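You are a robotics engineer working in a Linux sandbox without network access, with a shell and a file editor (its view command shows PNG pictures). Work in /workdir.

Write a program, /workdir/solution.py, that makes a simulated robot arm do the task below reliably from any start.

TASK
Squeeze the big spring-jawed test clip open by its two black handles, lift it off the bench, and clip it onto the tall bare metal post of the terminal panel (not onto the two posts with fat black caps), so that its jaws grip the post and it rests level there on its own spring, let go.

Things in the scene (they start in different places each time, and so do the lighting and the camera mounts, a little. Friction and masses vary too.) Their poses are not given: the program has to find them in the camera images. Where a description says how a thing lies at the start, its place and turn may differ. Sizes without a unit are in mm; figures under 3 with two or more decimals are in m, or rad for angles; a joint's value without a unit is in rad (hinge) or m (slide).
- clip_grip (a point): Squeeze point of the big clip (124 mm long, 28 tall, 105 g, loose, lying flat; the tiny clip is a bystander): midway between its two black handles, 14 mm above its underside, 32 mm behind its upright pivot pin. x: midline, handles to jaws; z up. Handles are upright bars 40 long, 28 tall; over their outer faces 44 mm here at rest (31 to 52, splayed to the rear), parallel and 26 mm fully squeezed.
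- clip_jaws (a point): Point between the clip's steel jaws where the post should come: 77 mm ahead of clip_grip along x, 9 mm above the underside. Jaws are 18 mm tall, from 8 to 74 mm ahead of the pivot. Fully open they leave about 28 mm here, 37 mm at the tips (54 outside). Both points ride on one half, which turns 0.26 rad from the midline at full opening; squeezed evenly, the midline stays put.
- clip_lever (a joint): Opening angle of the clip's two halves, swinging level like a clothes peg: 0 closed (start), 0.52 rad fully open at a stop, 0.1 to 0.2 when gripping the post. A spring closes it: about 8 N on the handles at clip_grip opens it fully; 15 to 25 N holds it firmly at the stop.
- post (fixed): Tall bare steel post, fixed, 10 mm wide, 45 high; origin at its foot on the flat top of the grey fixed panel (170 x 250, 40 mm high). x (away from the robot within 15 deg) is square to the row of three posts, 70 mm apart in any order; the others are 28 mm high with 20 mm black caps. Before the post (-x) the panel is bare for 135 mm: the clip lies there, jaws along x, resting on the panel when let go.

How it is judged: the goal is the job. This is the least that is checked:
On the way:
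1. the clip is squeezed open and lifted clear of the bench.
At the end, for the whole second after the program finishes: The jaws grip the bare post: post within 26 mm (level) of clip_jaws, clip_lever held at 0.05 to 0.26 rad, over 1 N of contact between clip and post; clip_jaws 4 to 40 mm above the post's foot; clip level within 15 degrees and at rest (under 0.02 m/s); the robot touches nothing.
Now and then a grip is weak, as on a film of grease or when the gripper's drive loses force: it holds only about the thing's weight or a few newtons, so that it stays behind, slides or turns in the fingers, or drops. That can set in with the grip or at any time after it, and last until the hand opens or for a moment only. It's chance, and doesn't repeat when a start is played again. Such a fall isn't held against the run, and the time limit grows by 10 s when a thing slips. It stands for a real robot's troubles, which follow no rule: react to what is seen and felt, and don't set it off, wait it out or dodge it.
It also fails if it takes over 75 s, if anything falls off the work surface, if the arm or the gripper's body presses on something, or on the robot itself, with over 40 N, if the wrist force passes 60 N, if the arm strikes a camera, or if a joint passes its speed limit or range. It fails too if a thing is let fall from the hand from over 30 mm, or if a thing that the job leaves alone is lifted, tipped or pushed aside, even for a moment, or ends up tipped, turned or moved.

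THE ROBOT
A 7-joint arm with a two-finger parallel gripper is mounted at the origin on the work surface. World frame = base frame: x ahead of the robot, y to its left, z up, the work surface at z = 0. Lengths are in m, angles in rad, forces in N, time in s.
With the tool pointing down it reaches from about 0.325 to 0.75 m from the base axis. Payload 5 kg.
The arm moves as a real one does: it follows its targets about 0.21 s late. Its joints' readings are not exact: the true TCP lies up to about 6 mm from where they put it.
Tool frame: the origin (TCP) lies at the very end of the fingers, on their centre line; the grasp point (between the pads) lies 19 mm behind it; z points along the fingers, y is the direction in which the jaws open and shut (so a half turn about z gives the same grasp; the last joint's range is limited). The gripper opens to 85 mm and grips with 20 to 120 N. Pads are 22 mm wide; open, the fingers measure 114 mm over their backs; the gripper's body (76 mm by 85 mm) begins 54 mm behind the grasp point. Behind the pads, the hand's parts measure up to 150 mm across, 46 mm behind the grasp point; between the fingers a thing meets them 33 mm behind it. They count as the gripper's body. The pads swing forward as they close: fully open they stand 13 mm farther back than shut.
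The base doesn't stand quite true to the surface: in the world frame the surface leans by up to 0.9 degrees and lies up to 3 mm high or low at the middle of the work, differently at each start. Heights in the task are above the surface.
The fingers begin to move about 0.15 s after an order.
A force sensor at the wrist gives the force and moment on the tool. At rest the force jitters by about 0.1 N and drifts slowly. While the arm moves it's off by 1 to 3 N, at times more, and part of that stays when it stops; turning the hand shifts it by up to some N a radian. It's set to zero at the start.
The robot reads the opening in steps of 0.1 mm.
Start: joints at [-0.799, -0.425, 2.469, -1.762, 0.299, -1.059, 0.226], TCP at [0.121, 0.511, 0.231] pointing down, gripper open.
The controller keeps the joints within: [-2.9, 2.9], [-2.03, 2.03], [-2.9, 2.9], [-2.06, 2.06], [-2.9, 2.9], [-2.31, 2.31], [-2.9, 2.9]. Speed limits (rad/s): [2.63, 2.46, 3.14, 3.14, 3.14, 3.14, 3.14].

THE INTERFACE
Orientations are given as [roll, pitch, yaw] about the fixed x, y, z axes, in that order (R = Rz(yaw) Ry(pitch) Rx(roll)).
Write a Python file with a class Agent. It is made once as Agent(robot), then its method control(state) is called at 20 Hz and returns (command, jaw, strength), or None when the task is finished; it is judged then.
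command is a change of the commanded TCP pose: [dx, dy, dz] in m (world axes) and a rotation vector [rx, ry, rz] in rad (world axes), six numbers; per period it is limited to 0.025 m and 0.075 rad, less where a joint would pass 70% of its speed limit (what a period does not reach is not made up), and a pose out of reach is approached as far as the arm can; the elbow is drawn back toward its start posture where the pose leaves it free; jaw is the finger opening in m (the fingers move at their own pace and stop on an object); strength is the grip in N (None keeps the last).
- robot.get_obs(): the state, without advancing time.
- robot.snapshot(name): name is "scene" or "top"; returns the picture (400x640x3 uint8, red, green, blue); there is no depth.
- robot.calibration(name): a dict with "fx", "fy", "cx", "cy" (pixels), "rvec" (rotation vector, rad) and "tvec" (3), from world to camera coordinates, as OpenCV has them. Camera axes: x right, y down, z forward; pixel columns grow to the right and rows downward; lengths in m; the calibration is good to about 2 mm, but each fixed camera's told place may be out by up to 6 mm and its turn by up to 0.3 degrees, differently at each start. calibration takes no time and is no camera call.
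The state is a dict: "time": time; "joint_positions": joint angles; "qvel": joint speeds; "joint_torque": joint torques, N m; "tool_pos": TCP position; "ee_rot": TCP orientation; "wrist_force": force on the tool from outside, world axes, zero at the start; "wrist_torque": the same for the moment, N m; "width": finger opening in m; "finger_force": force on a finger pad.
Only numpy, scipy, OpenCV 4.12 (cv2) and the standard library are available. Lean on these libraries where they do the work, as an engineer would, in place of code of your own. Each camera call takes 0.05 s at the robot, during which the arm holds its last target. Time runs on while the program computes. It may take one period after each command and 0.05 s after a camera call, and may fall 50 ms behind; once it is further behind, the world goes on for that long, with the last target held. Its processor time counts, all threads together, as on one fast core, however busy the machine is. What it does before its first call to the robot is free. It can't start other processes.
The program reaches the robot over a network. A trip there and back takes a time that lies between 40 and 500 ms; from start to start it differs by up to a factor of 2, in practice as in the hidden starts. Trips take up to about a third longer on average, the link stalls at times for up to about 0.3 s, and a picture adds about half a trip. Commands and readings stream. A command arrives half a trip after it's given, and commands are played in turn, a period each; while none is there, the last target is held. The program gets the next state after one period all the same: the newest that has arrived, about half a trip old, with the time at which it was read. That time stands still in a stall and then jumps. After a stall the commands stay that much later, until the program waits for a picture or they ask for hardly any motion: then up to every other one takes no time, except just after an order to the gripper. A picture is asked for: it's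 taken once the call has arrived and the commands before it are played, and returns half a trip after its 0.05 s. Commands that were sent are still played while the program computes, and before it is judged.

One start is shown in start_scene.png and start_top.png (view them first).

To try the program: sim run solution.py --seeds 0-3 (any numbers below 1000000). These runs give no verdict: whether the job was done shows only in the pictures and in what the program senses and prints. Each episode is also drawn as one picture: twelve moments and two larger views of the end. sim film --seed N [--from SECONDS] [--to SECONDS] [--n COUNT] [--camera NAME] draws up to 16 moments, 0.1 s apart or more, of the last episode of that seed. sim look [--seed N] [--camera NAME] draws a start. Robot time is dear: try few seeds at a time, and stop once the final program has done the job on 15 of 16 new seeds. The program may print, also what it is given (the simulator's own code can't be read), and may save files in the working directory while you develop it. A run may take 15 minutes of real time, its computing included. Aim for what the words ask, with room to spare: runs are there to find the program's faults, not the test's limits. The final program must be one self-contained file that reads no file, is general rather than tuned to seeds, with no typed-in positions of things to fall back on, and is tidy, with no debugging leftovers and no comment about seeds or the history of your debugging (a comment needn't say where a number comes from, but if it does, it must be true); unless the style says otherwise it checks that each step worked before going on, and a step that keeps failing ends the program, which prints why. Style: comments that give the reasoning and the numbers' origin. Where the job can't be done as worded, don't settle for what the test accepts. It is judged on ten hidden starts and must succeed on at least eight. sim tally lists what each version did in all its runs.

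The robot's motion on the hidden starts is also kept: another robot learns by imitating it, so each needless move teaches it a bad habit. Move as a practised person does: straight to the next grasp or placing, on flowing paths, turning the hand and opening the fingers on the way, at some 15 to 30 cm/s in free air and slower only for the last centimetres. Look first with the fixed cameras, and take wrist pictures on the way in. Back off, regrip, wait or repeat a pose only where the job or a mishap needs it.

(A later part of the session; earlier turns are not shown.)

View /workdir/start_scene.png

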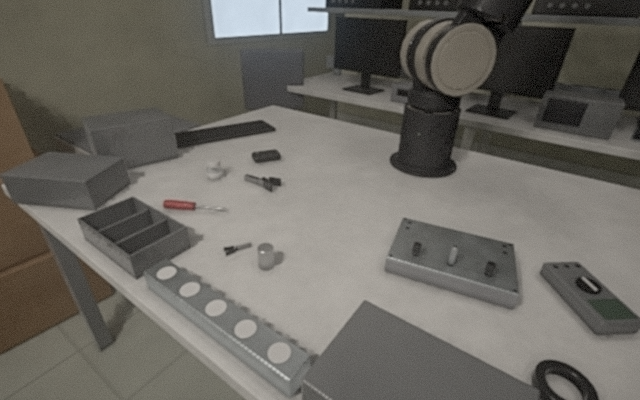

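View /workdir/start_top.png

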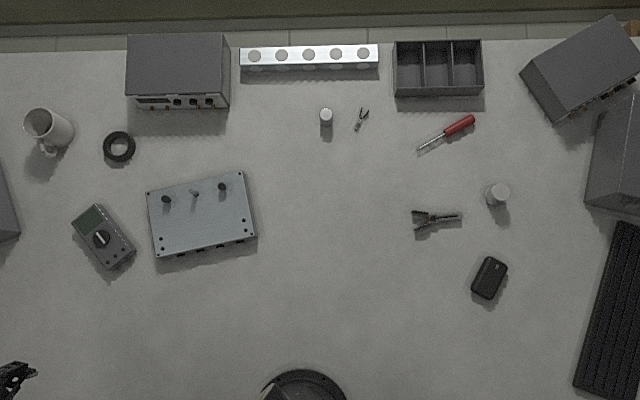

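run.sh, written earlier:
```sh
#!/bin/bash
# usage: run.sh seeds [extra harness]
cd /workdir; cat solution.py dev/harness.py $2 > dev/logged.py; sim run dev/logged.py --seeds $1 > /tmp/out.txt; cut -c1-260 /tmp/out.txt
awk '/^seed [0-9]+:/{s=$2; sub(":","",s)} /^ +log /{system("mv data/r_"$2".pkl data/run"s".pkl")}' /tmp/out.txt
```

```bash
cd /workdir && cat -n solution.py | sed -n 1,380p
```

```bash
cd /workdir && cat -n solution.py | sed -n 381,800p
```

```bash
cd /workdir && cat dev/t7.py dev/run.sh dev/inject.py dev/harness.py dev/common.py dev/crops.py; ls data; sim tally
```

```text
     1	"""Squeeze the big test clip open and clip it onto the bare post of the terminal panel.
     2	
     3	The program looks with both fixed cameras, grips the handles from above and carries the
     4	open clip over the post.  There one more picture lines the hand up.  The jaws are lowered
     5	round the post until the panel is felt, the clip is let go, and the top camera checks the
     6	result.  After a slip the clip is found again and picked up anew.
     7	
     8	The jaws come down from above because a miss then only tips the clip in the fingers.
     9	Pushed in from the front, a jaw tip that met the post would overload the stiff wrist
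    10	before the reading had crossed the network.
    11	"""
    12	import itertools
    13	
    14	import cv2
    15	import numpy as np
    16	from scipy.ndimage import convolve1d
    17	from scipy.optimize import least_squares, minimize
    18	from scipy.spatial.transform import Rotation
    19	
    20	cv2.setNumThreads(1)  # all threads' time counts, so more of them gain nothing
    21	
    22	MM = 1e-3
    23	DT = 0.05  # control period
    24	UP = np.array([0.0, 0.0, 1.0])
    25	
    26	
    27	class Mishap(Exception):
    28	    """A step went wrong; the hand is empty and the clip has to be found again."""
    29	
    30	
    31	class Failure(Exception):
    32	    """The job cannot go on."""
    33	
    34	
    35	# ---------------------------------------------------------------- geometry
    36	
    37	def turn(yaw):
    38	    """Rotation matrix about the vertical."""
    39	    c, s = np.cos(yaw), np.sin(yaw)
    40	    return np.array([[c, -s, 0.0], [s, c, 0.0], [0.0, 0.0, 1.0]])
    41	
    42	
    43	def wrap(angle):
    44	    return (angle + np.pi) % (2 * np.pi) - np.pi
    45	
    46	
    47	def azimuth(point):
    48	    return np.arctan2(point[1], point[0])
    49	
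    50	
    51	def place(points, pose):
    52	    """World coordinates of points given in the frame of a flat-lying pose [x, y, z, yaw]."""
    53	    return np.asarray(points) @ turn(pose[3]).T + pose[:3]
    54	
    55	
    56	def block(xs, ys, zs):
    57	    """Corners of a box, or a grid of points, from coordinates in mm."""
    58	    return MM * np.array(list(itertools.product(xs, ys, zs)), float)
    59	
    60	
    61	def drum(radius, zs):
    62	    """Rim points of an upright cylinder, from sizes in mm."""
    63	    angles = np.linspace(0, 2 * np.pi, 16, endpoint=False)
    64	    return MM * np.array([[radius * np.cos(a), radius * np.sin(a), z] for a in angles for z in zs])
    65	
    66	
    67	def link(start, end, radius, half_depth):
    68	    """Points round a finger link with rounded ends, from (y, z) ends and sizes in mm."""
    69	    rim = drum(radius, (-half_depth, half_depth))[:, [2, 0, 1]]
    70	    return np.vstack([rim + MM * np.array([0, *end_point]) for end_point in (start, end)])
    71	
    72	
    73	# ---------------------------------------------------------------- the things
    74	# Sizes are the task's, unless said to be measured.
    75	
    76	# Clip frame: origin on the underside below clip_grip, x towards the jaws.
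    77	PIVOT = 32 * MM
    78	JAWS = 77 * MM
    79	BALANCE = 45 * MM  # its weight, 1 N, puts about 0.045 N m on the wrist sensor
    80	LEVER_OPEN = 0.52
    81	LEVER_ON_POST = 0.15
    82	SQUEEZED = 25.3 * MM  # the opening the robot reads on squarely held, fully squeezed handles
    83	
    84	# Panel frame: origin at the foot of the middle post, x away from the robot.
    85	PANEL_HEIGHT = 40 * MM
    86	POSTS = block([0], (-70, 0, 70), [0])
    87	CAPPED_POST = [drum(10, (11, 28)), drum(6, (0, 11))]  # the stem is judged from the pictures
    88	CAP_FILL = block((-5, 0, 5), (-5, 0, 5), (14, 19, 24))  # points well inside a cap
    89	# Four dark corner screws and four sockets, measured on rectified top pictures.
    90	DOTS = np.vstack([block((27, -127), (-116.5, 116.5), [0]), block((-115, -90), (-104, 104), [0])])
    91	
    92	# The robot's round foot, measured in the pictures, is a landmark at the world's origin.
    93	FOOT_RADIUS = 116 * MM
    94	FOOT_CENTRE = 2 * MM * UP
    95	FOOT_ARC = {"top": (-70, 30), "scene": (-80, 110)}  # degrees of its rim that each camera sees
    96	
    97	# The hand shut on the handles, from the TCP with z up the tool: pad, its carrier, the two
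    98	# outer links and the inner link of each finger, and the body.  Checked against the pictures.
    99	FINGER = [link((16.5, 4), (18, 40), 4, 11), link((21, 46), (38, 51), 5, 12), link((38, 51), (59, 94), 5, 11),
   100	          link((59, 94), (31, 108), 6, 6), link((20, 45), (13, 102), 5, 19)]
   101	HAND = [part * [1, side, 1] for part in FINGER for side in (1, -1)] + [drum(36, (100, 160))]
   102	
   103	
   104	def both_halves(points, angle):
   105	    """Points of one half, given from the pivot and turned about it, and their mirror image."""
   106	    return [points @ turn(angle).T * [1, side, 1] + [PIVOT, 0, 0] for side in (1, -1)]
   107	
   108	
   109	def handle_lines(lever):
   110	    """The dark lines that the two handles show from above; fully squeezed they are parallel."""
   111	    return both_halves(MM * np.linspace([-15, 10.5, 24], [-50, 10.5, 24], 8), (lever - LEVER_OPEN) / 2)
   112	
   113	
   114	OPEN_JAWS = np.array(both_halves(block((8, 74), (2, 9), (0, 18)), LEVER_OPEN / 2))
   115	# The steel hardly stands out from above, but the slit between the shut jaws is a third dark
   116	# line; averaged top pictures show it from 10 to 62 mm ahead of the pivot.
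   117	SHUT_CLIP = np.array(handle_lines(0.0) + [MM * np.linspace([12, 0, 16], [60, 0, 16], 8) + [PIVOT, 0, 0]])
   118	
   119	
   120	# ---------------------------------------------------------------- pictures
   121	
   122	class Camera:
   123	    """Pinhole camera; `error` is a shift and a small turn away from its told mounting."""
   124	
   125	    def __init__(self, calibration, error):
   126	        told = cv2.Rodrigues(np.asarray(calibration["rvec"], float))[0]
   127	        self.centre = -told.T @ np.asarray(calibration["tvec"], float) + error[:3]
   128	        self.rotation = cv2.Rodrigues(error[3:])[0] @ told
   129	        self.focal = np.array([calibration["fx"], calibration["fy"]])
   130	        self.middle = np.array([calibration["cx"], calibration["cy"]])
   131	
   132	    def pixels(self, points):
   133	        local = (np.asarray(points) - self.centre) @ self.rotation.T
   134	        return local[..., :2] / local[..., 2:] * self.focal + self.middle
   135	
   136	    def blank(self, image, centre, radius):
   137	        """Set an image to zero where it shows a sphere."""
   138	        size = self.focal[0] * radius / ((centre - self.centre) @ self.rotation[2])
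   139	        cv2.circle(image, self.pixels(centre).astype(int).tolist(), int(size), 0, cv2.FILLED)
   140	
   141	
   142	def log_grey(picture):
   143	    """Log brightness, so that differences are contrasts whatever the lighting."""
   144	    return np.log(cv2.cvtColor(picture, cv2.COLOR_RGB2GRAY).astype(np.float32) + 5)
   145	
   146	
   147	def blur(image, sigma):
   148	    return cv2.GaussianBlur(image, (0, 0), sigma)
   149	
   150	
   151	def dark_detail(grey):
   152	    """How much darker lines and dots some two pixels wide are than their surroundings."""
   153	    return blur(grey, 2.5) - blur(grey, 0.9)
   154	
   155	
   156	def dark_spots(grey):
   157	    """How much darker a pixel is than all of a ring round it, which ignores edges."""
   158	    smooth = blur(grey, 0.7)
   159	    ring = cv2.circle(np.zeros((7, 7), np.uint8), (3, 3), 3, 1)
   160	    return np.maximum(cv2.erode(smooth, ring) - smooth, 0)
   161	
   162	
   163	def sample(image, pixels):
   164	    """Image values at an array of pixel positions; cubic, or peaks would snap to whole pixels."""
   165	    grid = np.asarray(pixels, np.float32)
   166	    values = cv2.remap(image, grid.reshape(len(grid), -1, 2), None, cv2.INTER_CUBIC)
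   167	    return values.reshape(grid.shape[:-1] + image.shape[2:])
   168	
   169	
   170	def best_shift(image, pixels, weights, reach):
   171	    """The shift, within about `reach` pixels, at which a weighted pattern reads highest."""
   172	    best = np.zeros(2)
   173	    for steps in (np.arange(-reach, reach + 1), np.linspace(-0.6, 0.6, 7), (-0.1, 0, 0.1)):
   174	        shifts = best + np.array(list(itertools.product(steps, steps)))
   175	        scores = sample(image, pixels + shifts[:, None]) @ weights
   176	        best = shifts[scores.argmax()]
   177	    return best, scores.max()
   178	
   179	
   180	def outline(camera, solids):
   181	    """Pattern for the silhouette of convex solids: it reads the contrast of inside to outside."""
   182	    fine = 4  # drawn finer than a pixel, so that edges can fall between pixels
   183	    corners = [camera.pixels(solid) for solid in solids]
   184	    origin = np.floor(np.vstack(corners).min(axis=0)) - 6
   185	    width, height = (np.vstack(corners).max(axis=0) - origin).astype(int) + 7
   186	    canvas = np.zeros((height * fine, width * fine), np.uint8)
   187	    for points in corners:
   188	        hull = cv2.convexHull(np.rint((points - origin + 0.5) * fine - 0.5).astype(np.int32))
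   189	        cv2.fillConvexPoly(canvas, hull, 255)
   190	    mask = cv2.resize(canvas, (width, height), interpolation=cv2.INTER_AREA).astype(np.float32)
   191	    band = blur(mask, 0.7) - blur(mask, 1.6)
   192	    rows, columns = np.nonzero(np.abs(band) > 5)
   193	    weights = band[rows, columns] - band[rows, columns].mean()
   194	    return np.c_[columns, rows] + origin, weights / np.maximum(weights, 0).sum()
   195	
   196	
   197	def new_edge_scores(camera, grey, first, boxes):
   198	    """How well each candidate's boxes lie on edges that the first picture did not show.
   199	
   200	    `boxes` is indexed [candidate, box, corner, axis].  Steel can look brighter or darker than
   201	    what is behind it, so either sign counts, but it must hold along the edge, unlike noise.
   202	    """
   203	    slopes = np.dstack([cv2.Sobel(image, -1, dx, 1 - dx) / 8 for image in (grey, grey - first) for dx in (1, 0)])
   204	    # In a `block`, corners whose numbers differ by 4 span its length and by 1 its height.
   205	    edges = np.array([(a, a | bit) for a in range(8) for bit in (1, 4) if not a & bit])
   206	    corners = camera.pixels(boxes)
   207	    start, end = (corners[:, :, ends].reshape(len(boxes), -1, 2) for ends in edges.T)
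   208	    along = end - start
   209	    length = np.linalg.norm(along, axis=-1)
   210	    slope = sample(slopes, start[:, :, None] + along[:, :, None] * np.linspace(0.1, 0.9, 6)[:, None]).mean(axis=2)
   211	    across = np.abs(slope[..., 0::2] * along[..., 1:] - slope[..., 1::2] * along[..., :1]).min(axis=-1)
   212	    return np.sqrt(across * length).sum(axis=1) / length.sum(axis=1)
   213	
   214	
   215	def search(detail, camera, features, area, height, yaws):
   216	    """Best pose of a flat-lying pattern of dark features within `area`, its x and y ranges.
   217	
   218	    Each feature is a set of points.  Summing the square roots of their mean darkness
   219	    prefers a place that shows all of them to one that shows a single strong one.
   220	    """
   221	    step = 2.5 * MM  # about a pixel
   222	    rim = int(np.linalg.norm(features, axis=-1).max() / step) + 1
   223	    xs, ys = (np.arange(low - rim * step, high + rim * step, step) for low, high in area)
   224	    x, y = np.meshgrid(xs, ys, indexing="ij")
   225	    plan = sample(detail, camera.pixels(np.dstack([x, y, np.full_like(x, height + features[..., 2].mean())])))
   226	    nx, ny = len(xs) - 2 * rim, len(ys) - 2 * rim
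   227	    found = []
   228	    for yaw in yaws:
   229	        score = 0
   230	        for cells in np.rint((features @ turn(yaw).T)[..., :2] / step).astype(int) + rim:
   231	            score = score + np.sqrt(np.maximum(sum(plan[i:i + nx, j:j + ny] for i, j in cells), 0))
   232	        i, j = np.unravel_index(score.argmax(), score.shape)
   233	        found.append((score[i, j], xs[i + rim], ys[j + rim], height, yaw))
   234	    return np.array(max(found)[1:])
   235	
   236	
   237	def polish(detail, camera, features, pose):
   238	    """Refine a pattern's x, y and yaw; also returns each feature's darkness."""
   239	    def at(change):
   240	        return pose + np.insert(change, 2, 0)
   241	
   242	    def darkness(change):
   243	        return sample(detail, camera.pixels(place(features, at(change)))).mean(axis=1)
   244	
   245	    simplex = np.vstack([np.zeros(3), np.diag([3 * MM, 3 * MM, 0.03])])
   246	    change = minimize(lambda c: -darkness(c).sum(), np.zeros(3), method="Nelder-Mead",
   247	                      options={"initial_simplex": simplex, "xatol": 2e-4, "fatol": 1e-3}).x
   248	    return at(change), darkness(change)
   249	
   250	
   251	# ---------------------------------------------------------------- where things are
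   252	
   253	REACH = ((0.25, 0.80), (-0.55, 0.55))  # x and y ranges searched: the arm's reach in front of it
   254	
   255	
   256	class Survey:
   257	    """Joint least-squares estimate of the panel's pose and of all that is told only roughly.
   258	
   259	    The cameras' errors alone can misplace the post by more than the 9 mm of play that it has
   260	    on each side between the jaws.  They show as soon as both cameras have to agree on the
   261	    panel and on the robot's foot.  A sighting of the hand adds the joint readings' error.
   262	    """
   263	
   264	    CAMERA = {"top": slice(0, 6), "scene": slice(6, 12)}
   265	    SURFACE, PANEL, HAND_ERROR = slice(12, 15), slice(15, 18), slice(18, 21)
   266	    # Standard deviations, about half of the bounds that the task gives; the panel is free.
   267	    SPREAD = np.array(2 * (3 * [3.5 * MM] + 3 * [0.003]) + [2 * MM, 0.007, 0.007] + 3 * [1.0] + 3 * [2.5 * MM])
   268	    MIDDLE = np.mean(REACH, axis=1)  # the surface's height is counted here
   269	
   270	    def __init__(self, calibrations, first):
   271	        """`first` holds each camera's log-grey picture of the untouched scene."""
   272	        self.calibrations, self.first = calibrations, first
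   273	        self.values = np.zeros(len(self.SPREAD))
   274	        self.sightings = {}  # label: (camera name, function giving the point, pixel, deviation)
   275	        self.find_panel()
   276	        self.post = self.bare_post()
   277	        self.first_clip = self.find_clip(dark_detail(first["top"]))
   278	
   279	    def camera(self, name):
   280	        return Camera(self.calibrations[name], self.values[self.CAMERA[name]])
   281	
   282	    @property
   283	    def panel(self):
   284	        return np.insert(self.values[self.PANEL], 2, PANEL_HEIGHT)
   285	
   286	    @property
   287	    def hand_error(self):
   288	        """The true TCP less the one that the joints' readings give."""
   289	        return self.values[self.HAND_ERROR]
   290	
   291	    def bench_height(self, points):
   292	        height, *lean = self.values[self.SURFACE]
   293	        return height + (points[..., :2] - self.MIDDLE) @ lean
   294	
   295	    def on_panel(self, points):
   296	        """World coordinates of points of the panel, which leans with the bench."""
   297	        world = place(points, self.panel)
   298	        world[..., 2] += self.bench_height(world)
   299	        return world
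   300	
   301	    def over_panel(self, points):
   302	        """Whether any of the points lies within the panel's outline."""
   303	        x, y, _ = ((points - self.panel[:3]) @ turn(self.panel[3])).T
   304	        return np.any((-135 * MM < x) & (x < 35 * MM) & (np.abs(y) < 125 * MM))
   305	
   306	    def solve(self):
   307	        def residuals(scaled):
   308	            self.values = scaled * self.SPREAD
   309	            cameras = {name: self.camera(name) for name in self.CAMERA}
   310	            misses = np.concatenate([(cameras[name].pixels(point()) - pixel) / deviation
   311	                                     for name, point, pixel, deviation in self.sightings.values()])
   312	            # Misses of more than three deviations are false sightings and count for less.
   313	            return np.append(misses / (1 + (misses / 3) ** 2) ** 0.25, scaled)
   314	
   315	        self.values = least_squares(residuals, self.values / self.SPREAD, x_scale="jac", ftol=1e-3).x * self.SPREAD
   316	
   317	    def sight(self, label, name, point, shift, deviation):
   318	        """Note that a point was seen `shift` pixels from where the present estimate puts it."""
   319	        self.sightings[name, label] = name, point, self.camera(name).pixels(point()) + shift, deviation
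   320	
   321	    def sight_foot(self, name):
   322	        """Find the dark foot's rim: bright a pixel outside it, dark a pixel inside."""
   323	        angles = np.radians(np.linspace(*FOOT_ARC[name], 40))
   324	        rim = self.camera(name).pixels(FOOT_CENTRE + FOOT_RADIUS * np.c_[np.cos(angles), np.sin(angles), 0 * angles])
   325	        outward = np.gradient(rim, axis=0) @ [[0, 1], [-1, 0]]
   326	        outward /= np.linalg.norm(outward, axis=1, keepdims=True)
   327	        shift, _ = best_shift(blur(np.exp(self.first[name]), 0.7), np.vstack([rim + outward, rim - outward]),
   328	                              np.repeat([1.0, -1.0], len(rim)), 7)
   329	        # Seen from the side, the rim's lower edge also depends on how high the bench lies.
   330	        self.sight("foot", name, lambda: FOOT_CENTRE, shift, np.array([0.5, 0.5 if name == "top" else 1.0]))
   331	
   332	    def sight_panel(self, name):
   333	        """Find the panel roughly by its dark caps, then each of its dots closely."""
   334	        camera, grey = self.camera(name), self.first[name]
   335	        posts = outline(camera, [self.on_panel(post + solid) for post in POSTS for solid in CAPPED_POST])
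   336	        shift, _ = best_shift(-grey, *posts, 12)
   337	        self.sight("posts", name, lambda: self.on_panel(POSTS[1]), shift, 1.2)
   338	        spots, detail, pixels = dark_spots(grey), dark_detail(grey), camera.pixels(self.on_panel(DOTS))
   339	        shift = shift + best_shift(np.sqrt(spots), pixels + shift, np.ones(len(DOTS)), 4)[0]
   340	        for i, pixel in enumerate(pixels[:, None]):
   341	            own = shift + best_shift(detail, pixel + shift, np.ones(1), 1)[0]
   342	            if sample(spots, pixel + own)[0] > 0.04:  # otherwise lost in glare or in the panel's edge
   343	                self.sight(i, name, lambda i=i: self.on_panel(DOTS[i]), own, 0.3)
   344	
   345	    def find_panel(self):
   346	        camera, detail, features = self.camera("top"), dark_detail(self.first["top"]), DOTS[:, None]
   347	        # The panel faces the robot within 0.26 rad.
   348	        pose = search(detail, camera, features, REACH, PANEL_HEIGHT, np.arange(-0.32, 0.33, 0.02))
   349	        pose, darkness = polish(detail, camera, features, pose)
   350	        if np.median(darkness) < 0.15:
   351	            raise Failure("the panel was not found")
   352	        self.values[self.PANEL] = pose[[0, 1, 3]]
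   353	        for name in self.CAMERA:
   354	            self.sight_foot(name)
   355	            self.sight_panel(name)
   356	        self.solve()
   357	
   358	    def bare_post(self):
   359	        """The post that is least dark where a cap would be, in both views together."""
   360	        darkness = 0
   361	        for name, grey in self.first.items():
   362	            bright = np.exp(grey)
   363	            around = cv2.medianBlur(cv2.convertScaleAbs(bright), 21)
   364	            pixels = self.camera(name).pixels(self.on_panel(POSTS[:, None] + CAP_FILL))
   365	            darkness = darkness + 1 - (sample(bright, pixels) / sample(around, pixels)).mean(axis=1)
   366	        return POSTS[darkness.argmin()]
   367	
   368	    def loose_detail(self, grey, spheres):
   369	        """Dark detail of a later top picture, without the arm and the things that never move."""
   370	        camera = self.camera("top")
   371	        clutter = cv2.dilate(np.maximum(dark_detail(self.first["top"]), 0), None)
   372	        camera.blank(clutter, place([PIVOT + 12 * MM, 0, 0], self.first_clip), 70 * MM)  # where the clip lay
   373	        detail = dark_detail(grey) - clutter
   374	        for centre, radius in spheres:
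   375	            camera.blank(detail, centre, radius)
   376	        return detail
   377	
   378	    def find_clip(self, detail):
   379	        """Pose of the shut clip on the bench or on the panel in a top picture's detail, or None."""
   380	        camera = self.camera("top")
```

```text
   381	        pose = search(detail, camera, SHUT_CLIP, REACH, 0.0, np.arange(-np.pi, np.pi, 0.08))
   382	        ray = pose[:3] - camera.centre
   383	        higher = np.append(pose[:3] + ray * PANEL_HEIGHT / ray[2], pose[3])
   384	        # The panel holds the handles up if it is under them or under the clip's balance point.
   385	        if self.over_panel(place([[0, 0, 0], [BALANCE, 0, 0]], higher)):
   386	            pose = higher
   387	        pose[2] += self.bench_height(pose)
   388	        pose, darkness = polish(detail, camera, SHUT_CLIP, pose)
   389	        print("clip", pose.round(3), darkness.round(2))#DEV
   390	        return pose if darkness.min() > 0.08 else None
   391	
   392	    def sight_hand(self, grey, hand):
   393	        """Find the dark hand in a scene picture, and with it the joint readings' error."""
   394	        first = self.first["scene"]
   395	        darker = first - grey
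   396	        darker -= np.median(darker)  # the exposure may have changed
   397	        # Darkening speaks for the hand and its absence against it, except in front of things
   398	        # that are dark themselves, such as the robot's base: these say nothing.
   399	        telling = np.clip((first - np.percentile(first, 75) + 1.0) / 0.4, 0, 1)
   400	        evidence = (telling * (np.clip(darker, 0, 0.8) - 0.4)).astype(np.float32)
   401	        solids = [attitude(hand).apply(part) + hand[:3] + self.hand_error for part in HAND]
   402	        shift, contrast = best_shift(evidence, *outline(self.camera("scene"), solids), 6)
   403	        print("hand", shift.round(1), round(contrast, 2))#DEV
   404	        if contrast < 0.08:
   405	            raise Failure("the hand was not seen over the post")
   406	        middle = attitude(hand).apply(70 * MM * UP) + hand[:3]
   407	        self.sight("hand", "scene", lambda: middle + self.hand_error, shift, 0.6)
   408	        self.solve()
   409	
   410	    def clip_hangs(self, grey, hand, yaw):
   411	        """Whether a scene picture shows the held clip turned nose down by 40 degrees or more.
   412	
   413	        Less does no harm: the tips then land either side of the post and the panel levels the
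   414	        clip.  Much steeper, they would jam on the panel.
   415	        """
   416	        pitches = np.arange(-12, 91, 6)
   417	        slides = block((-6, -3, 0, 3, 6), [0], (-3, 0, 3))
   418	        jaws = OPEN_JAWS + slides[:, None, None] - (GRIP_HEIGHT + PAD_MIDDLE) * UP
   419	        turns = Rotation.from_euler("ZY", [(yaw, np.radians(pitch)) for pitch in pitches]).as_matrix()
   420	        boxes = np.einsum("pij,sbcj->psbci", turns, jaws) + hand[:3] + self.hand_error + PAD_MIDDLE * UP
   421	        scores = new_edge_scores(self.camera("scene"), grey, self.first["scene"], boxes.reshape(-1, *OPEN_JAWS.shape))
   422	        scores = scores.reshape(len(pitches), -1).max(axis=1)
   423	        level, steep = scores[pitches < 40].max(), scores[pitches >= 40].max()
   424	        print("pitch %.2f %.2f" % (level, steep))#DEV
   425	        # In trials the jaws scored 0.2 or more where they were and about 0.1 in empty space,
   426	        # but new shadows on the panel could score as much as the jaws.
   427	        return level < max(0.15, 0.75 * steep)
   428	
   429	    def clip_is_on_post(self, detail):
   430	        """Whether a top picture's detail shows the handles of a clip with the post in its jaws."""
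   431	        camera = self.camera("top")
   432	        handles = np.array(handle_lines(LEVER_ON_POST))
   433	        x, y, z = self.on_panel(self.post - [JAWS, 0, 0])
   434	        pose = search(detail, camera, handles, ((x - 0.03, x + 0.03), (y - 0.025, y + 0.025)), z,
   435	                      self.panel[3] + np.arange(-0.32, 0.33, 0.04))
   436	        pose, darkness = polish(detail, camera, handles, pose)
   437	        ahead, aside, _ = (self.on_panel(self.post) - pose[:3]) @ turn(pose[3])
   438	        print("final %.1f %.1f yaw %.3f" % ((ahead - JAWS) / MM, aside / MM, pose[3] - self.panel[3]), darkness.round(2))#DEV
   439	        # A shut clip beside the post would be at least 14 mm aside.
   440	        return darkness.min() > 0.08 and abs(ahead - JAWS) < 20 * MM and abs(aside) < 8 * MM
   441	
   442	
   443	# ---------------------------------------------------------------- the arm
   444	# A hand pose is [x, y, z, yaw, lean x, lean y]: the hand points down, is turned by the yaw and
   445	# then leant by that level rotation vector.  Blending such poses moves the wrist evenly, however
   446	# far the hand turns.  Yaw is not wrapped, since the last joint cannot wrap.
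   447	
   448	# Joint axes and the link after each joint, fitted to logged joint angles and TCP poses.
   449	AXES = np.array([[0, 0, 1], [0, 1, 0], [0, 0, 1], [0, -1, 0], [0, 0, 1], [0, -1, 0], [0, 0, 1]], float)
   450	LINKS = MM * np.array([[0, 0, 362], [0, 111, 0], [0, 0, 422], [0, -96, 0], [0, 0, 340], [0, -69, 0], [0, 0, 372]])
   451	JOINT_RANGE = np.array([2.9, 2.03, 2.9, 2.06, 2.9, 2.31, 2.9]) - 0.04  # less a little to spare
   452	WRIST_REACH = np.array([0.46, 0.72])  # from the base axis, with the elbow neither folded up nor straight
   453	
   454	FAST, STEADY, SLOW = 0.30, 0.14, 0.06  # m/s in free air, near things, and for the last centimetres
   455	TURN_RATE = 1.3  # rad/s; the controller allows 1.5
   456	WRIST_RATE = 1.6  # rad/s; motion is lost beyond 2.2, and the elbow's swing adds to it
   457	
   458	
   459	def attitude(pose):
   460	    return Rotation.from_rotvec([*pose[4:], 0]) * Rotation.from_rotvec(pose[3] * UP)
   461	
   462	
   463	def turned(angles, yaw):
   464	    """A hand's yaw and lean after turning everything about the vertical."""
   465	    return np.append(angles[0] + yaw, turn(yaw)[:2, :2] @ angles[1:])
   466	
   467	
   468	def at_height(pose, z):
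   469	    return np.r_[pose[:2], z, pose[3:]]
   470	
   471	
   472	def raised(pose, height):
   473	    return at_height(pose, pose[2] + height)
   474	
   475	
   476	def hand_pose(position, rotation, yaw_near):
   477	    """Hand pose of a TCP position and tool rotation matrix, its yaw counted on from `yaw_near`."""
   478	    yaw = np.arctan2(rotation[1, 0] + rotation[0, 1], rotation[0, 0] - rotation[1, 1])
   479	    lean = np.array([rotation[1, 2], -rotation[0, 2]]) / np.sinc(np.arccos(min(-rotation[2, 2], 1)) / np.pi)
   480	    return np.r_[position, yaw_near + wrap(yaw - yaw_near), lean]
   481	
   482	
   483	def chain(joints):
   484	    """The ends of all links, and the tool's rotation matrix, at the given joint angles."""
   485	    ends, rotation = [np.zeros(3)], np.eye(3)
   486	    for axis, offset, angle in zip(AXES, LINKS, joints):
   487	        rotation = rotation @ cv2.Rodrigues(axis * angle)[0]
   488	        ends.append(ends[-1] + rotation @ offset)
   489	    return ends, rotation * [-1, -1, 1]
   490	
   491	
   492	def forward(joints, yaw_near):
   493	    """Hand pose at the given joint angles."""
   494	    ends, rotation = chain(joints)
   495	    return hand_pose(ends[-1], rotation, yaw_near)
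   496	
   497	
   498	def arm_spheres(joints):
   499	    """Centres and radii of spheres that together cover the arm and its open hand."""
   500	    ends, _ = chain(joints)
   501	    return [(centre, radius) for start, end, radius in zip(ends, ends[1:], 6 * [0.11] + [0.075])
   502	            for centre in np.linspace(start, end, 10)]
   503	
   504	
   505	def reachable_grip(target, post, start_joints):
   506	    """The hand pose nearest to an upright grip at `target` that the joints' ranges allow.
   507	
   508	    Far to the right or close to the base, an upright hand runs into joint limits.  Leaning it
   509	    along the clip does no harm, since the lean is kept until the clip is let go, so that gives
   510	    way first, as far as it also suits the post.  Yaw and sideways lean would skew the clip
   511	    between the pads and give way last.
   512	    """
   513	    give = [1 * MM] * 3 + [0.025, 0.015, 0.1]
   514	    suits_post = (WRIST_REACH - (np.hypot(*post[:2]) - JAWS)) / LINKS[-1, 2]
   515	    start = forward(start_joints, 0.0)
   516	
   517	    def solve(yaw):
   518	        swing = azimuth(target) - azimuth(start)
   519	        guess = start_joints + [swing, 0, 0, 0, 0, 0, swing - (yaw - start[3])]
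   520	
   521	        def residuals(joints):
   522	            pose = forward(joints, yaw)
   523	            miss = np.append(pose[:3] - target[:3], turned(pose[3:], -yaw))
   524	            elbow_swing = joints[2] - start_joints[2]
   525	            return np.r_[miss / give, (miss[5] - np.clip(miss[5], *suits_post)) / 0.01, elbow_swing / 0.6]
   526	
   527	        fit = least_squares(residuals, np.clip(guess, -JOINT_RANGE, JOINT_RANGE),
   528	                            bounds=(-JOINT_RANGE, JOINT_RANGE), method="dogbox", ftol=1e-3, max_nfev=80)
   529	        return fit.cost, np.append(target[:3], forward(fit.x, yaw)[3:])
   530	
   531	    # A clip that points roughly at the robot may be reached by turning the hand either way.
   532	    offsets = wrap(target[3] - azimuth(target)) + np.array([-2 * np.pi, 0, 2 * np.pi])
   533	    return min((solve(azimuth(target) + offset) for offset in offsets if abs(offset) < 3.9), key=lambda s: s[0])[1]
   534	
   535	
   536	def arc(start, end):
   537	    """Fast legs round the base; a straight line would fold the elbow to its limit."""
   538	    count = 13
   539	    radii = np.linspace(np.hypot(*start[:2]), np.hypot(*end[:2]), count)
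   540	    angles = np.linspace(azimuth(start), azimuth(end), count)
   541	    poses = np.linspace(start, end, count)
   542	    poses[:, 0], poses[:, 1] = radii * np.cos(angles), radii * np.sin(angles)
   543	    return [(pose, FAST) for pose in poses[1:]]
   544	
   545	
   546	def trajectory(start, legs):
   547	    """One pose per period along legs of (pose, speed), with corners and speed changes rounded."""
   548	    poses = np.array([start] + [pose for pose, _ in legs])
   549	    steps = np.diff(poses, axis=0)
   550	    # The last joint makes up for the base's swing as well as turning the hand.
   551	    wrist_turns = steps[:, 3] - np.diff(azimuth(poses.T))
   552	    durations = np.max([np.linalg.norm(steps[:, :3], axis=1) / [speed for _, speed in legs],
   553	                        np.linalg.norm(steps[:, 3:], axis=1) / TURN_RATE, np.abs(wrist_turns) / WRIST_RATE], axis=0)
   554	    times = np.append(0, np.cumsum(durations + 1e-6))
   555	    clock = np.arange(-3 * DT, times[-1] + 5 * DT, DT)
   556	    path = np.column_stack([np.interp(clock, times, column) for column in poses.T])
   557	    window = np.hanning(11)  # spreads each change of speed over half a second
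   558	    return convolve1d(path, window / window.sum(), axis=0, mode="nearest")
   559	
   560	
   561	# ---------------------------------------------------------------- the job
   562	
   563	# The fingertips stay this far above the clip's underside, which covers the errors in height
   564	# and the overshoot when setting down, and leaves the pads 16 mm of the 28 mm handles.
   565	GRIP_HEIGHT = 12 * MM
   566	PAD_MIDDLE = 8 * MM  # from the fingertips to the middle of that contact
   567	WIDE = 76 * MM  # leaves 12 mm on each side of the handles, and keeps the hand slim
   568	STRENGTH = 20.0  # holds the clip at its stop, yet lets it slide before the wrist is overloaded
   569	SLACK = 6 * MM  # an opening further than this from SQUEEZED is not a grip on the open clip
   570	HANGING = 112 * MM  # a clip that has turned nose down was felt to reach about this far below the TCP
   571	CARRY_HEIGHT = HANGING  # above the seat, so that even a hanging clip clears the panel
   572	# The delay from a command to the reading that shows its result, with a slow link and a stall.
   573	LONGEST_DELAY = 1.4
   574	ATTEMPTS = 4
   575	
   576	
   577	class Agent:
   578	    def __init__(self, robot):
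   579	        self.robot = robot
   580	        self.state = None
   581	        self.survey = None
   582	        self.start_joints = None
   583	        self.pose = None  # the commanded hand pose
   584	        self.jaw = WIDE
   585	        self.hold = np.zeros(3)  # the hand's yaw and lean in the frame of the clip that it holds
   586	        self.steps = self.run()
   587	
   588	    def control(self, state):
   589	        self.state = state
   590	        try:
   591	            return next(self.steps, None)
   592	        except Failure as failure:
   593	            print("Giving up:", failure)
   594	            return None
   595	
   596	    # The steps are generators that yield one command per period.
   597	
   598	    def run(self):
   599	        self.pose = self.measured(self.state["ee_rot"][2])
   600	        self.start_joints = np.array(self.state["joint_positions"])
   601	        first = {name: self.look(name) for name in Survey.CAMERA}
   602	        self.survey = Survey({name: self.robot.calibration(name) for name in Survey.CAMERA}, first)
   603	        clip = self.survey.first_clip
   604	        for _ in range(ATTEMPTS):
   605	            if clip is None:
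   606	                raise Failure("no clip lying flat was found")
   607	            try:
   608	                yield from self.pick(clip)
   609	                yield from self.carry()
   610	                yield from self.line_up()
   611	                yield from self.clip_on()
   612	                distance = 0.14  # enough to see the post past the hand
   613	            except Mishap as mishap:
   614	                print(f"At {self.state['time']:.1f} s {mishap}.")
   615	                distance = 0.25  # a dropped clip flies on the way the hand went
   616	            for _ in range(2):
   617	                yield from self.withdraw(distance)
   618	                detail = self.survey.loose_detail(self.look("top"), arm_spheres(self.state["joint_positions"]))
   619	                if self.survey.clip_is_on_post(detail):
   620	                    print("The clip is on the post.")
   621	                    return
   622	                clip = self.survey.find_clip(detail)
   623	                if clip is not None:
   624	                    break
   625	                distance = 0.35  # the arm may still be hiding it
   626	            print("The clip is not on the post.")
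   627	        raise Failure(f"{ATTEMPTS} attempts have failed")
   628	
   629	    def pick(self, clip):
   630	        """Come down over the handles and squeeze them."""
   631	        if clip[2] < PANEL_HEIGHT / 2:
   632	            for side in (1, -1):  # room for an open finger, 15 mm thick and 22 wide, and 4 mm more
   633	                if self.survey.over_panel(place(block((-15, 0, 15), [side * (WIDE / MM / 2 + 19)], [0]), clip)):
   634	                    yield from self.pull_clear(clip, -side)
   635	        grip = yield from self.reach(clip, WIDE)
   636	        # The pads swing forward as they close; rising with them spares the bench the push.
   637	        self.jaw = 0.0
   638	        yield from self.move([(raised(grip, 3 * MM), 0.012)])
   639	        yield from self.wait(LONGEST_DELAY, lambda: self.state["width"] < SQUEEZED + SLACK)
   640	        yield from self.wait(2 * DT)  # the last millimetres
   641	        excess = self.state["width"] - SQUEEZED
   642	        if abs(excess) > SLACK:
   643	            yield from self.let_go()
   644	            raise Mishap(f"the fingers stopped at {(SQUEEZED + excess) / MM:.0f} mm, not on the squeezed handles")
   645	        # A hand that was askew may lock the clip askew.  The opening tells how much of the skew
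   646	        # is left, as the contact is 22 mm long and 16 mm high.
   647	        yaw, roll, pitch = turned(grip[3:], -clip[3])
   648	        yaw = wrap(yaw)
   649	        left = np.clip(excess / (22 * MM * abs(yaw) + 16 * MM * abs(roll) + 0.1 * MM), 0, 1)
   650	        self.hold = np.array([left * yaw, left * roll, pitch])
   651	        print("hold", np.round([yaw, roll, pitch, excess / MM, left], 3))#DEV
   652	
   653	    def reach(self, target, opening):
   654	        """Bring the open fingers down either side of a flat-lying pose; returns the hand pose."""
   655	        point = target[:3] + GRIP_HEIGHT * UP - self.survey.hand_error
   656	        grip = reachable_grip(np.append(point, target[3]), self.survey.on_panel(self.survey.post), self.start_joints)
   657	        hover = raised(grip, 30 * MM)  # fingertips still above the handles
   658	        self.jaw = opening
   659	        path = trajectory(self.pose, arc(self.pose, raised(grip, 0.125)) + [(hover, STEADY), (grip, SLOW)])
   660	        for pose in path:
   661	            # Motion can be lost at a joint's limit, so go lower only if the hand is on its path.
   662	            if pose[2] < hover[2] <= self.pose[2] and not self.is_on(path, 6 * MM):
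   663	                print("gate")#DEV
   664	                yield from self.arrive(self.pose, 4 * MM)
   665	            yield self.command(pose)
   666	        yield from self.arrive(grip, 8 * MM)
   667	        return grip
   668	
   669	    def pull_clear(self, clip, side):
   670	        """Pinch the free handle of a clip that fell against the panel, and pull it away."""
   671	        handle = np.append(place([-3 * MM, side * 20 * MM, 0], clip), clip[3] - side * LEVER_OPEN / 2)
   672	        grip = yield from self.reach(handle, 22 * MM)  # the inner finger fits between the handles
   673	        self.jaw = 0.0
   674	        yield from self.wait(0.4)
   675	        away = turn(clip[3]) @ [0, side * 45 * MM, 3 * MM]
   676	        yield from self.move([(grip + np.append(away, [0, 0, 0]), SLOW)])
   677	        self.jaw = 22 * MM
   678	        yield from self.wait(0.4)
   679	        raise Mishap("the clip lay too close to the panel and was pulled clear")
   680	
   681	    def carry(self):
   682	        """Lift the clip clear of its neighbours, then swing and turn it over the post."""
   683	        above = raised(self.seat(), CARRY_HEIGHT)
   684	        lifted = at_height(self.pose, max(self.pose[2] + 0.09, above[2] - 0.04))
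   685	        yield from self.move([(lifted, 0.2)] + arc(lifted, above)[:-1] + [(above, STEADY)], holding=True)
   686	
   687	    def line_up(self):
   688	        """See where the hand truly is, and whether the clip is still open and level in it."""
   689	        above = self.pose
   690	        yield from self.wait(0.3)  # the arm is 0.21 s behind its commands
   691	        grey = self.look("scene")
   692	        if not self.is_at(above, 3 * MM):
   693	            print("late")#DEV
   694	            yield from self.arrive(above, 3 * MM)
   695	            grey = self.look("scene")
   696	        self.check_hold()
   697	        hand = self.measured(above[3])
   698	        if self.state["width"] < SQUEEZED + SLACK:
   699	            self.survey.sight_hand(grey, hand)
   700	            if not self.survey.clip_hangs(grey, hand, hand[3] - self.hold[0]):
   701	                print("shift", (((self.seat() - above)[:3] + CARRY_HEIGHT * UP) @ turn(above[3]) / MM).round(1))#DEV
   702	                return
   703	        yield from self.lay_down()
   704	        raise Mishap("the clip had slipped in the fingers and was laid down")
   705	
   706	    def clip_on(self):
   707	        """Lower the jaws round the post, in line well before its top, and let go on the panel."""
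   708	        seat = self.seat()
   709	        yield from self.move([(raised(seat, 70 * MM), STEADY), (raised(seat, 25 * MM), STEADY),
   710	                              (raised(seat, 8 * MM), SLOW)], holding=True)
   711	        self.ease()
   712	        # The reading is still one from above the panel, unless the clip has caught on something.
   713	        free = np.clip(self.state["wrist_force"][2], -3, 1)
   714	        lowest = seat[2] - 7 * MM  # the fingertips stay clear of the panel
   715	        for _ in range(round(4 / DT)):
   716	            if self.state["wrist_force"][2] > free + 4 or self.pose[2] <= lowest:
   717	                break
   718	            # Staying within 4 mm of the last height read bounds the overshoot at any delay.
   719	            floor = min(self.pose[2], self.state["tool_pos"][2] - 4 * MM)
   720	            yield self.command(at_height(self.pose, max(self.pose[2] - 0.8 * MM, floor)))
   721	        print("touch %.1f" % ((self.state["tool_pos"][2] - seat[2]) / MM), self.state["wrist_force"].round(1), round(free, 1))#DEV
   722	        yield from self.let_go()
   723	
   724	    def lay_down(self):
   725	        """Lay a clip that hangs from the fingers on the bare strip before the posts.
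   726	
   727	        Its nose is dragged onto the panel on a shallow ramp.  The hand then goes down round
   728	        the nose, a little wide, so that the nose trails and cannot jam.  It stops 36 mm up:
   729	        the clip may have slid, and the fingertips must not come down on top of it.
   730	        """
   731	        def along_strip(y, height):
   732	            return self.holding_at([-70 * MM, y, height], -np.pi / 2)
   733	
   734	        yield from self.move([(along_strip(-80 * MM, HANGING + 10 * MM), FAST)], holding=True)
   735	        self.ease()
   736	        angles = np.radians([68, 55, 40, 28, 19])  # of the line from the fingertips to the nose
   737	        ys, heights = 1.2 * HANGING * (np.cos(angles) - np.cos(angles[0])), HANGING * np.sin(angles)
   738	        yield from self.move([(along_strip(y, height), 0.1) for y, height in zip(ys, heights)])
   739	        yield from self.let_go()
   740	
   741	    def ease(self):
   742	        """Open until only the clip's spring presses on the pads.
   743	
   744	        The arm is too stiff to meet the panel with a firm grip (some 50 N were measured);
   745	        held like this, the clip slides in the fingers at about 10 N.
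   746	        """
   747	        self.jaw = min(self.state["width"] + 2.5 * MM, SQUEEZED + SLACK)
   748	
   749	    def let_go(self):
   750	        self.jaw = 66 * MM  # the handles spring out to 52 mm at most
   751	        yield from self.wait(0.4)  # the fingers start 0.15 s late and need about 0.25 s
   752	
   753	    def withdraw(self, distance):
   754	        """Rise, and swing to the left until the arm no longer hides the clip from above."""
   755	        lifted = at_height(self.pose, max(self.pose[2], PANEL_HEIGHT + 65 * MM))
   756	        radius = np.clip(np.hypot(*self.pose[:2]), 0.52, 0.62)
   757	        angle = min(max(azimuth(self.pose), 0) + distance / radius, 1.3)
   758	        aside = np.array([radius * np.cos(angle), radius * np.sin(angle), 0.16, self.pose[3], 0, 0])
   759	        yield from self.move([(lifted, STEADY)] + arc(lifted, aside))
   760	
   761	    def holding_at(self, point, yaw):
   762	        """Hand pose, by the joints' readings, for a TCP and a level clip's yaw in the panel's frame."""
   763	        position = self.survey.on_panel(point) - self.survey.hand_error
   764	        return np.append(position, turned(self.hold, self.survey.panel[3] + yaw))
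   765	
   766	    def seat(self):
   767	        """Hand pose at which the clip lies on the panel with the post between its jaws."""
   768	        return self.holding_at(self.survey.post + [-JAWS, 0, GRIP_HEIGHT], 0.0)
   769	
   770	    def check_hold(self):
   771	        if self.state["width"] < SQUEEZED - SLACK:
   772	            self.jaw = WIDE
   773	            raise Mishap("the clip dropped out of the fingers")
   774	
   775	    # Moving and looking
   776	
   777	    def look(self, name):
   778	        grey = log_grey(self.robot.snapshot(name))
   779	        self.state = self.robot.get_obs()
   780	        return grey
   781	
   782	    def measured(self, yaw_near):
   783	        rotation = Rotation.from_euler("xyz", self.state["ee_rot"]).as_matrix()
   784	        return hand_pose(self.state["tool_pos"], rotation, yaw_near)
   785	
   786	    def is_at(self, pose, distance):
   787	        miss = self.measured(pose[3]) - pose
   788	        return np.linalg.norm(miss[:3]) < distance and np.abs(miss[3:]).max() < 0.03
   789	
   790	    def is_on(self, path, distance):
   791	        """Whether the hand, which is read some way behind its commands, is anywhere on a path."""
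   792	        dense = np.linspace(path[:-1], path[1:], 8).reshape(-1, 6)
   793	        return self.is_at(dense[np.linalg.norm(dense[:, :3] - self.state["tool_pos"], axis=1).argmin()], distance)
   794	
   795	    def command(self, pose):
   796	        change = np.append(pose[:3] - self.pose[:3], (attitude(pose) * attitude(self.pose).inv()).as_rotvec())
   797	        self.pose = pose
   798	        return change, self.jaw, STRENGTH
   799	
   800	    def move(self, legs, holding=False):
```

```text
import sys;sys.path.insert(0,'..')
from solution import *
from common import run
np.set_printoptions(precision=3,suppress=True,linewidth=200)
o=[]
for s in sys.argv[1:]:
    d=run(s);S=Survey(d['cal'],{p[0]:log_grey(p[2]) for p in d['pics'][:2]})
    for n,tag,im,st,x in d['pics'][2:]:
        if n!='top':continue
        print('--',s,st['time']);D=S.loose_detail(log_grey(im),arm_spheres(st['joint_positions']));on=S.clip_is_on_post(D);c=S.find_clip(D);print(on)
        o.append(cv2.convertScaleAbs(np.maximum(D,0)*500+40*(D==0)))
        if c is not None:
            for q in S.camera('top').pixels(place(SHUT_CLIP,c))[:,[0,-1]].reshape(-1,2):cv2.circle(o[-1],q.astype(int).tolist(),5,200)
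            S.camera('top').blank(D,place([.044,0,0],c),.075);print('   without:',end=' ');S.find_clip(D)
while len(o)%3:o.append(o[0]*0)
cv2.imwrite('/tmp/z.png',np.vstack([np.hstack(o[i:i+3]) for i in range(0,len(o),3)]))
#!/bin/bash
# usage: run.sh seeds [extra harness]
cd /workdir; cat solution.py dev/harness.py $2 > dev/logged.py; sim run dev/logged.py --seeds $1 > /tmp/out.txt; cut -c1-260 /tmp/out.txt
awk '/^seed [0-9]+:/{s=$2; sub(":","",s)} /^ +log /{system("mv data/r_"$2".pkl data/run"s".pkl")}' /tmp/out.txt

_Logged = Agent
class Agent(_Logged):
    # (phase, first period, periods, jaw)
    PLAN = {'-0.09117':('carry',25,8,.031), '-0.06969':('carry',28,8,.06), '-0.08382':('carry',8,8,.06),
            '-0.08095':('line_up',0,5,.06), '-0.07993':('clip_on',0,8,.031), '-0.10151':('carry',20,8,.036)}
    def __init__(s, r):
        super().__init__(r); s.plan=s.PLAN.get('%.5f'%r.calibration('top')['tvec'][0]); s.n=-1; print('inject',s.plan)
    def control(s, st):
        c=super().control(st)
        if c is None or s.plan is None: return c
        g=s.steps.gi_yieldfrom
        if s.n>=0 or (g is not None and g.gi_code.co_name==s.plan[0]): s.n+=1
        if s.plan[1]<=s.n<s.plan[1]+s.plan[2]: return c[0],s.plan[3],c[2]
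        return c
    def pick(s, clip):
        if s.plan and s.plan[1]==8 and not hasattr(s,'done'):
            s.done=1; s.plan=('carry',34,10,.04); yield from s.pull_clear(clip,1)
        yield from super().pick(clip)


import pickle as _p, time as _t, sys as _s
_Base = Agent
class _Robot:
    def __init__(s, r, f): s.r=r; s.f=f
    def get_obs(s): return s.r.get_obs()
    def calibration(s, n): return s.r.calibration(n)
    def snapshot(s, n):
        im=s.r.snapshot(n); _p.dump(('pic',n,_s._getframe(2).f_code.co_name,im,s.r.get_obs(),dict(pose=s.a.pose.copy(),hold=s.a.hold)),s.f); s.f.flush(); return im
class Agent(_Base):
    def __init__(s, r):
        cal={n:r.calibration(n) for n in('top','scene')}
        key='%.5f'%cal['top']['tvec'][0]; print('log',key)
        s.f=open('/workdir/data/r_%s.pkl'%key,'wb'); _p.dump(('cal',cal),s.f)
        w=_Robot(r,s.f); w.a=s; super().__init__(w)
    def control(s, st):
        c=super().control(st); g=s.steps; tag=[]
        while g is not None and getattr(g,'gi_frame',None): tag.append(g.gi_code.co_name); g=g.gi_yieldfrom
        _p.dump(('st',st,s.pose.copy(),s.jaw,'/'.join(tag[1:])),s.f); s.f.flush()
        return c
import numpy as np, cv2, pickle, glob
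def load(s): return pickle.load(open(f'/workdir/data/s{s}.pkl','rb'))
def proj(c,P):
    R=cv2.Rodrigues(np.array(c['rvec']))[0]; q=np.asarray(P)@R.T+c['tvec']
    return np.stack([c['fx']*q[...,0]/q[...,2]+c['cx'],c['fy']*q[...,1]/q[...,2]+c['cy']],-1)
def back(c,uv,z):
    R=cv2.Rodrigues(np.array(c['rvec']))[0]; C=-R.T@c['tvec']
    d=R.T@np.array([(uv[0]-c['cx'])/c['fx'],(uv[1]-c['cy'])/c['fy'],1])
    return C+d*(z-C[2])/d[2]
def rz(a): return np.array([[np.cos(a),-np.sin(a),0],[np.sin(a),np.cos(a),0],[0,0,1]])
def ortho(img,c,o,yaw,xs,ys):
    X,Y=np.meshgrid(xs,ys); P=np.stack([X,Y,0*X],-1)@rz(yaw).T+o
    uv=proj(c,P).astype(np.float32); return cv2.remap(img,uv[...,0],uv[...,1],cv2.INTER_CUBIC)
def run(s):
    f=open(f'/workdir/data/run{s}.pkl','rb');o=dict(log=[],pics=[])
    while True:
        try:r=pickle.load(f)
        except Exception:return o
        if r[0]=='cal':o['cal']=r[1]
        else:o['log' if r[0]=='st' else 'pics'].append(r[1:])
from common import *
import sys
rows=[]
for s in sys.argv[1:]:
    d=run(s);o=[];q=None
    for n,tag,im,st,x in d['pics'][2:]:
        p=x['pose']
        if n=='scene':q=p[:3]+rz(p[3])@[.03,0,0];q0=q.copy()
        else:q=np.r_[q0[:2],.05]
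        u,v=proj(d['cal'][n],q).astype(int);v=max(v,48)
        o.append(cv2.resize(im[v-48:v+48,u-48:u+48,::-1],None,fx=3.3,fy=3.3,interpolation=cv2.INTER_CUBIC))
    rows.append(np.hstack(o[-2:]));cv2.putText(rows[-1],s,(5,20),0,.7,(0,0,255),2)
while len(rows)%3: rows.append(rows[0]*0)
cv2.imwrite('/tmp/z.png',cv2.convertScaleAbs(np.vstack([np.hstack(rows[i:i+3]) for i in range(0,len(rows),3)]),alpha=1.3))
dist.npy
ext.pkl
inj
run0.pkl
run1.pkl
run2.pkl
run20.pkl
run21.pkl
run29.pkl
run3.pkl
run4.pkl
run5.pkl
run7.pkl
run91.pkl
run94.pkl
s0.pkl
s1.pkl
s10.pkl
s11.pkl
s2.pkl
s3.pkl
s4.pkl
s5.pkl
s6.pkl
s7.pkl
s8.pkl
s9.pkl
v0_-0.08382.pkl
v0_-0.09117.pkl
version 1, capture.py: 12 runs, on seeds 0-11; peak wrist force 0 N, highest fall 0 mm, largest shift of a thing to be left alone 0 mm
version 2, dev/v0.py: 3 runs, on seeds 0-1,5; peak wrist force 61 N, highest fall 0 mm, largest shift of a thing to be left alone 0 mm
version 3, dev/ext.py: 1 runs, on seeds 1; peak wrist force 2 N, highest fall 0 mm, largest shift of a thing to be left alone 0 mm
version 4, dev/logged.py: 6 runs, on seeds 1,4,20-21,29,91; peak wrist force 19 N, highest fall 0 mm, largest shift of a thing to be left alone 0 mm
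version 5, dev/logged.py: 6 runs, on seeds 0,3,7,29,91,94; peak wrist force 16 N, highest fall 0 mm, largest shift of a thing to be left alone 0 mm
version 6, dev/logged.py: 6 runs, on seeds 0-5; peak wrist force 75 N, highest fall 43 mm, largest shift of a thing to be left alone 0 mm
version 7, dev/logged.py: 5 runs, on seeds 0-2,4-5; peak wrist force 60 N, highest fall 40 mm, largest shift of a thing to be left alone 2 mm
The program as it stands hasn't run.
```

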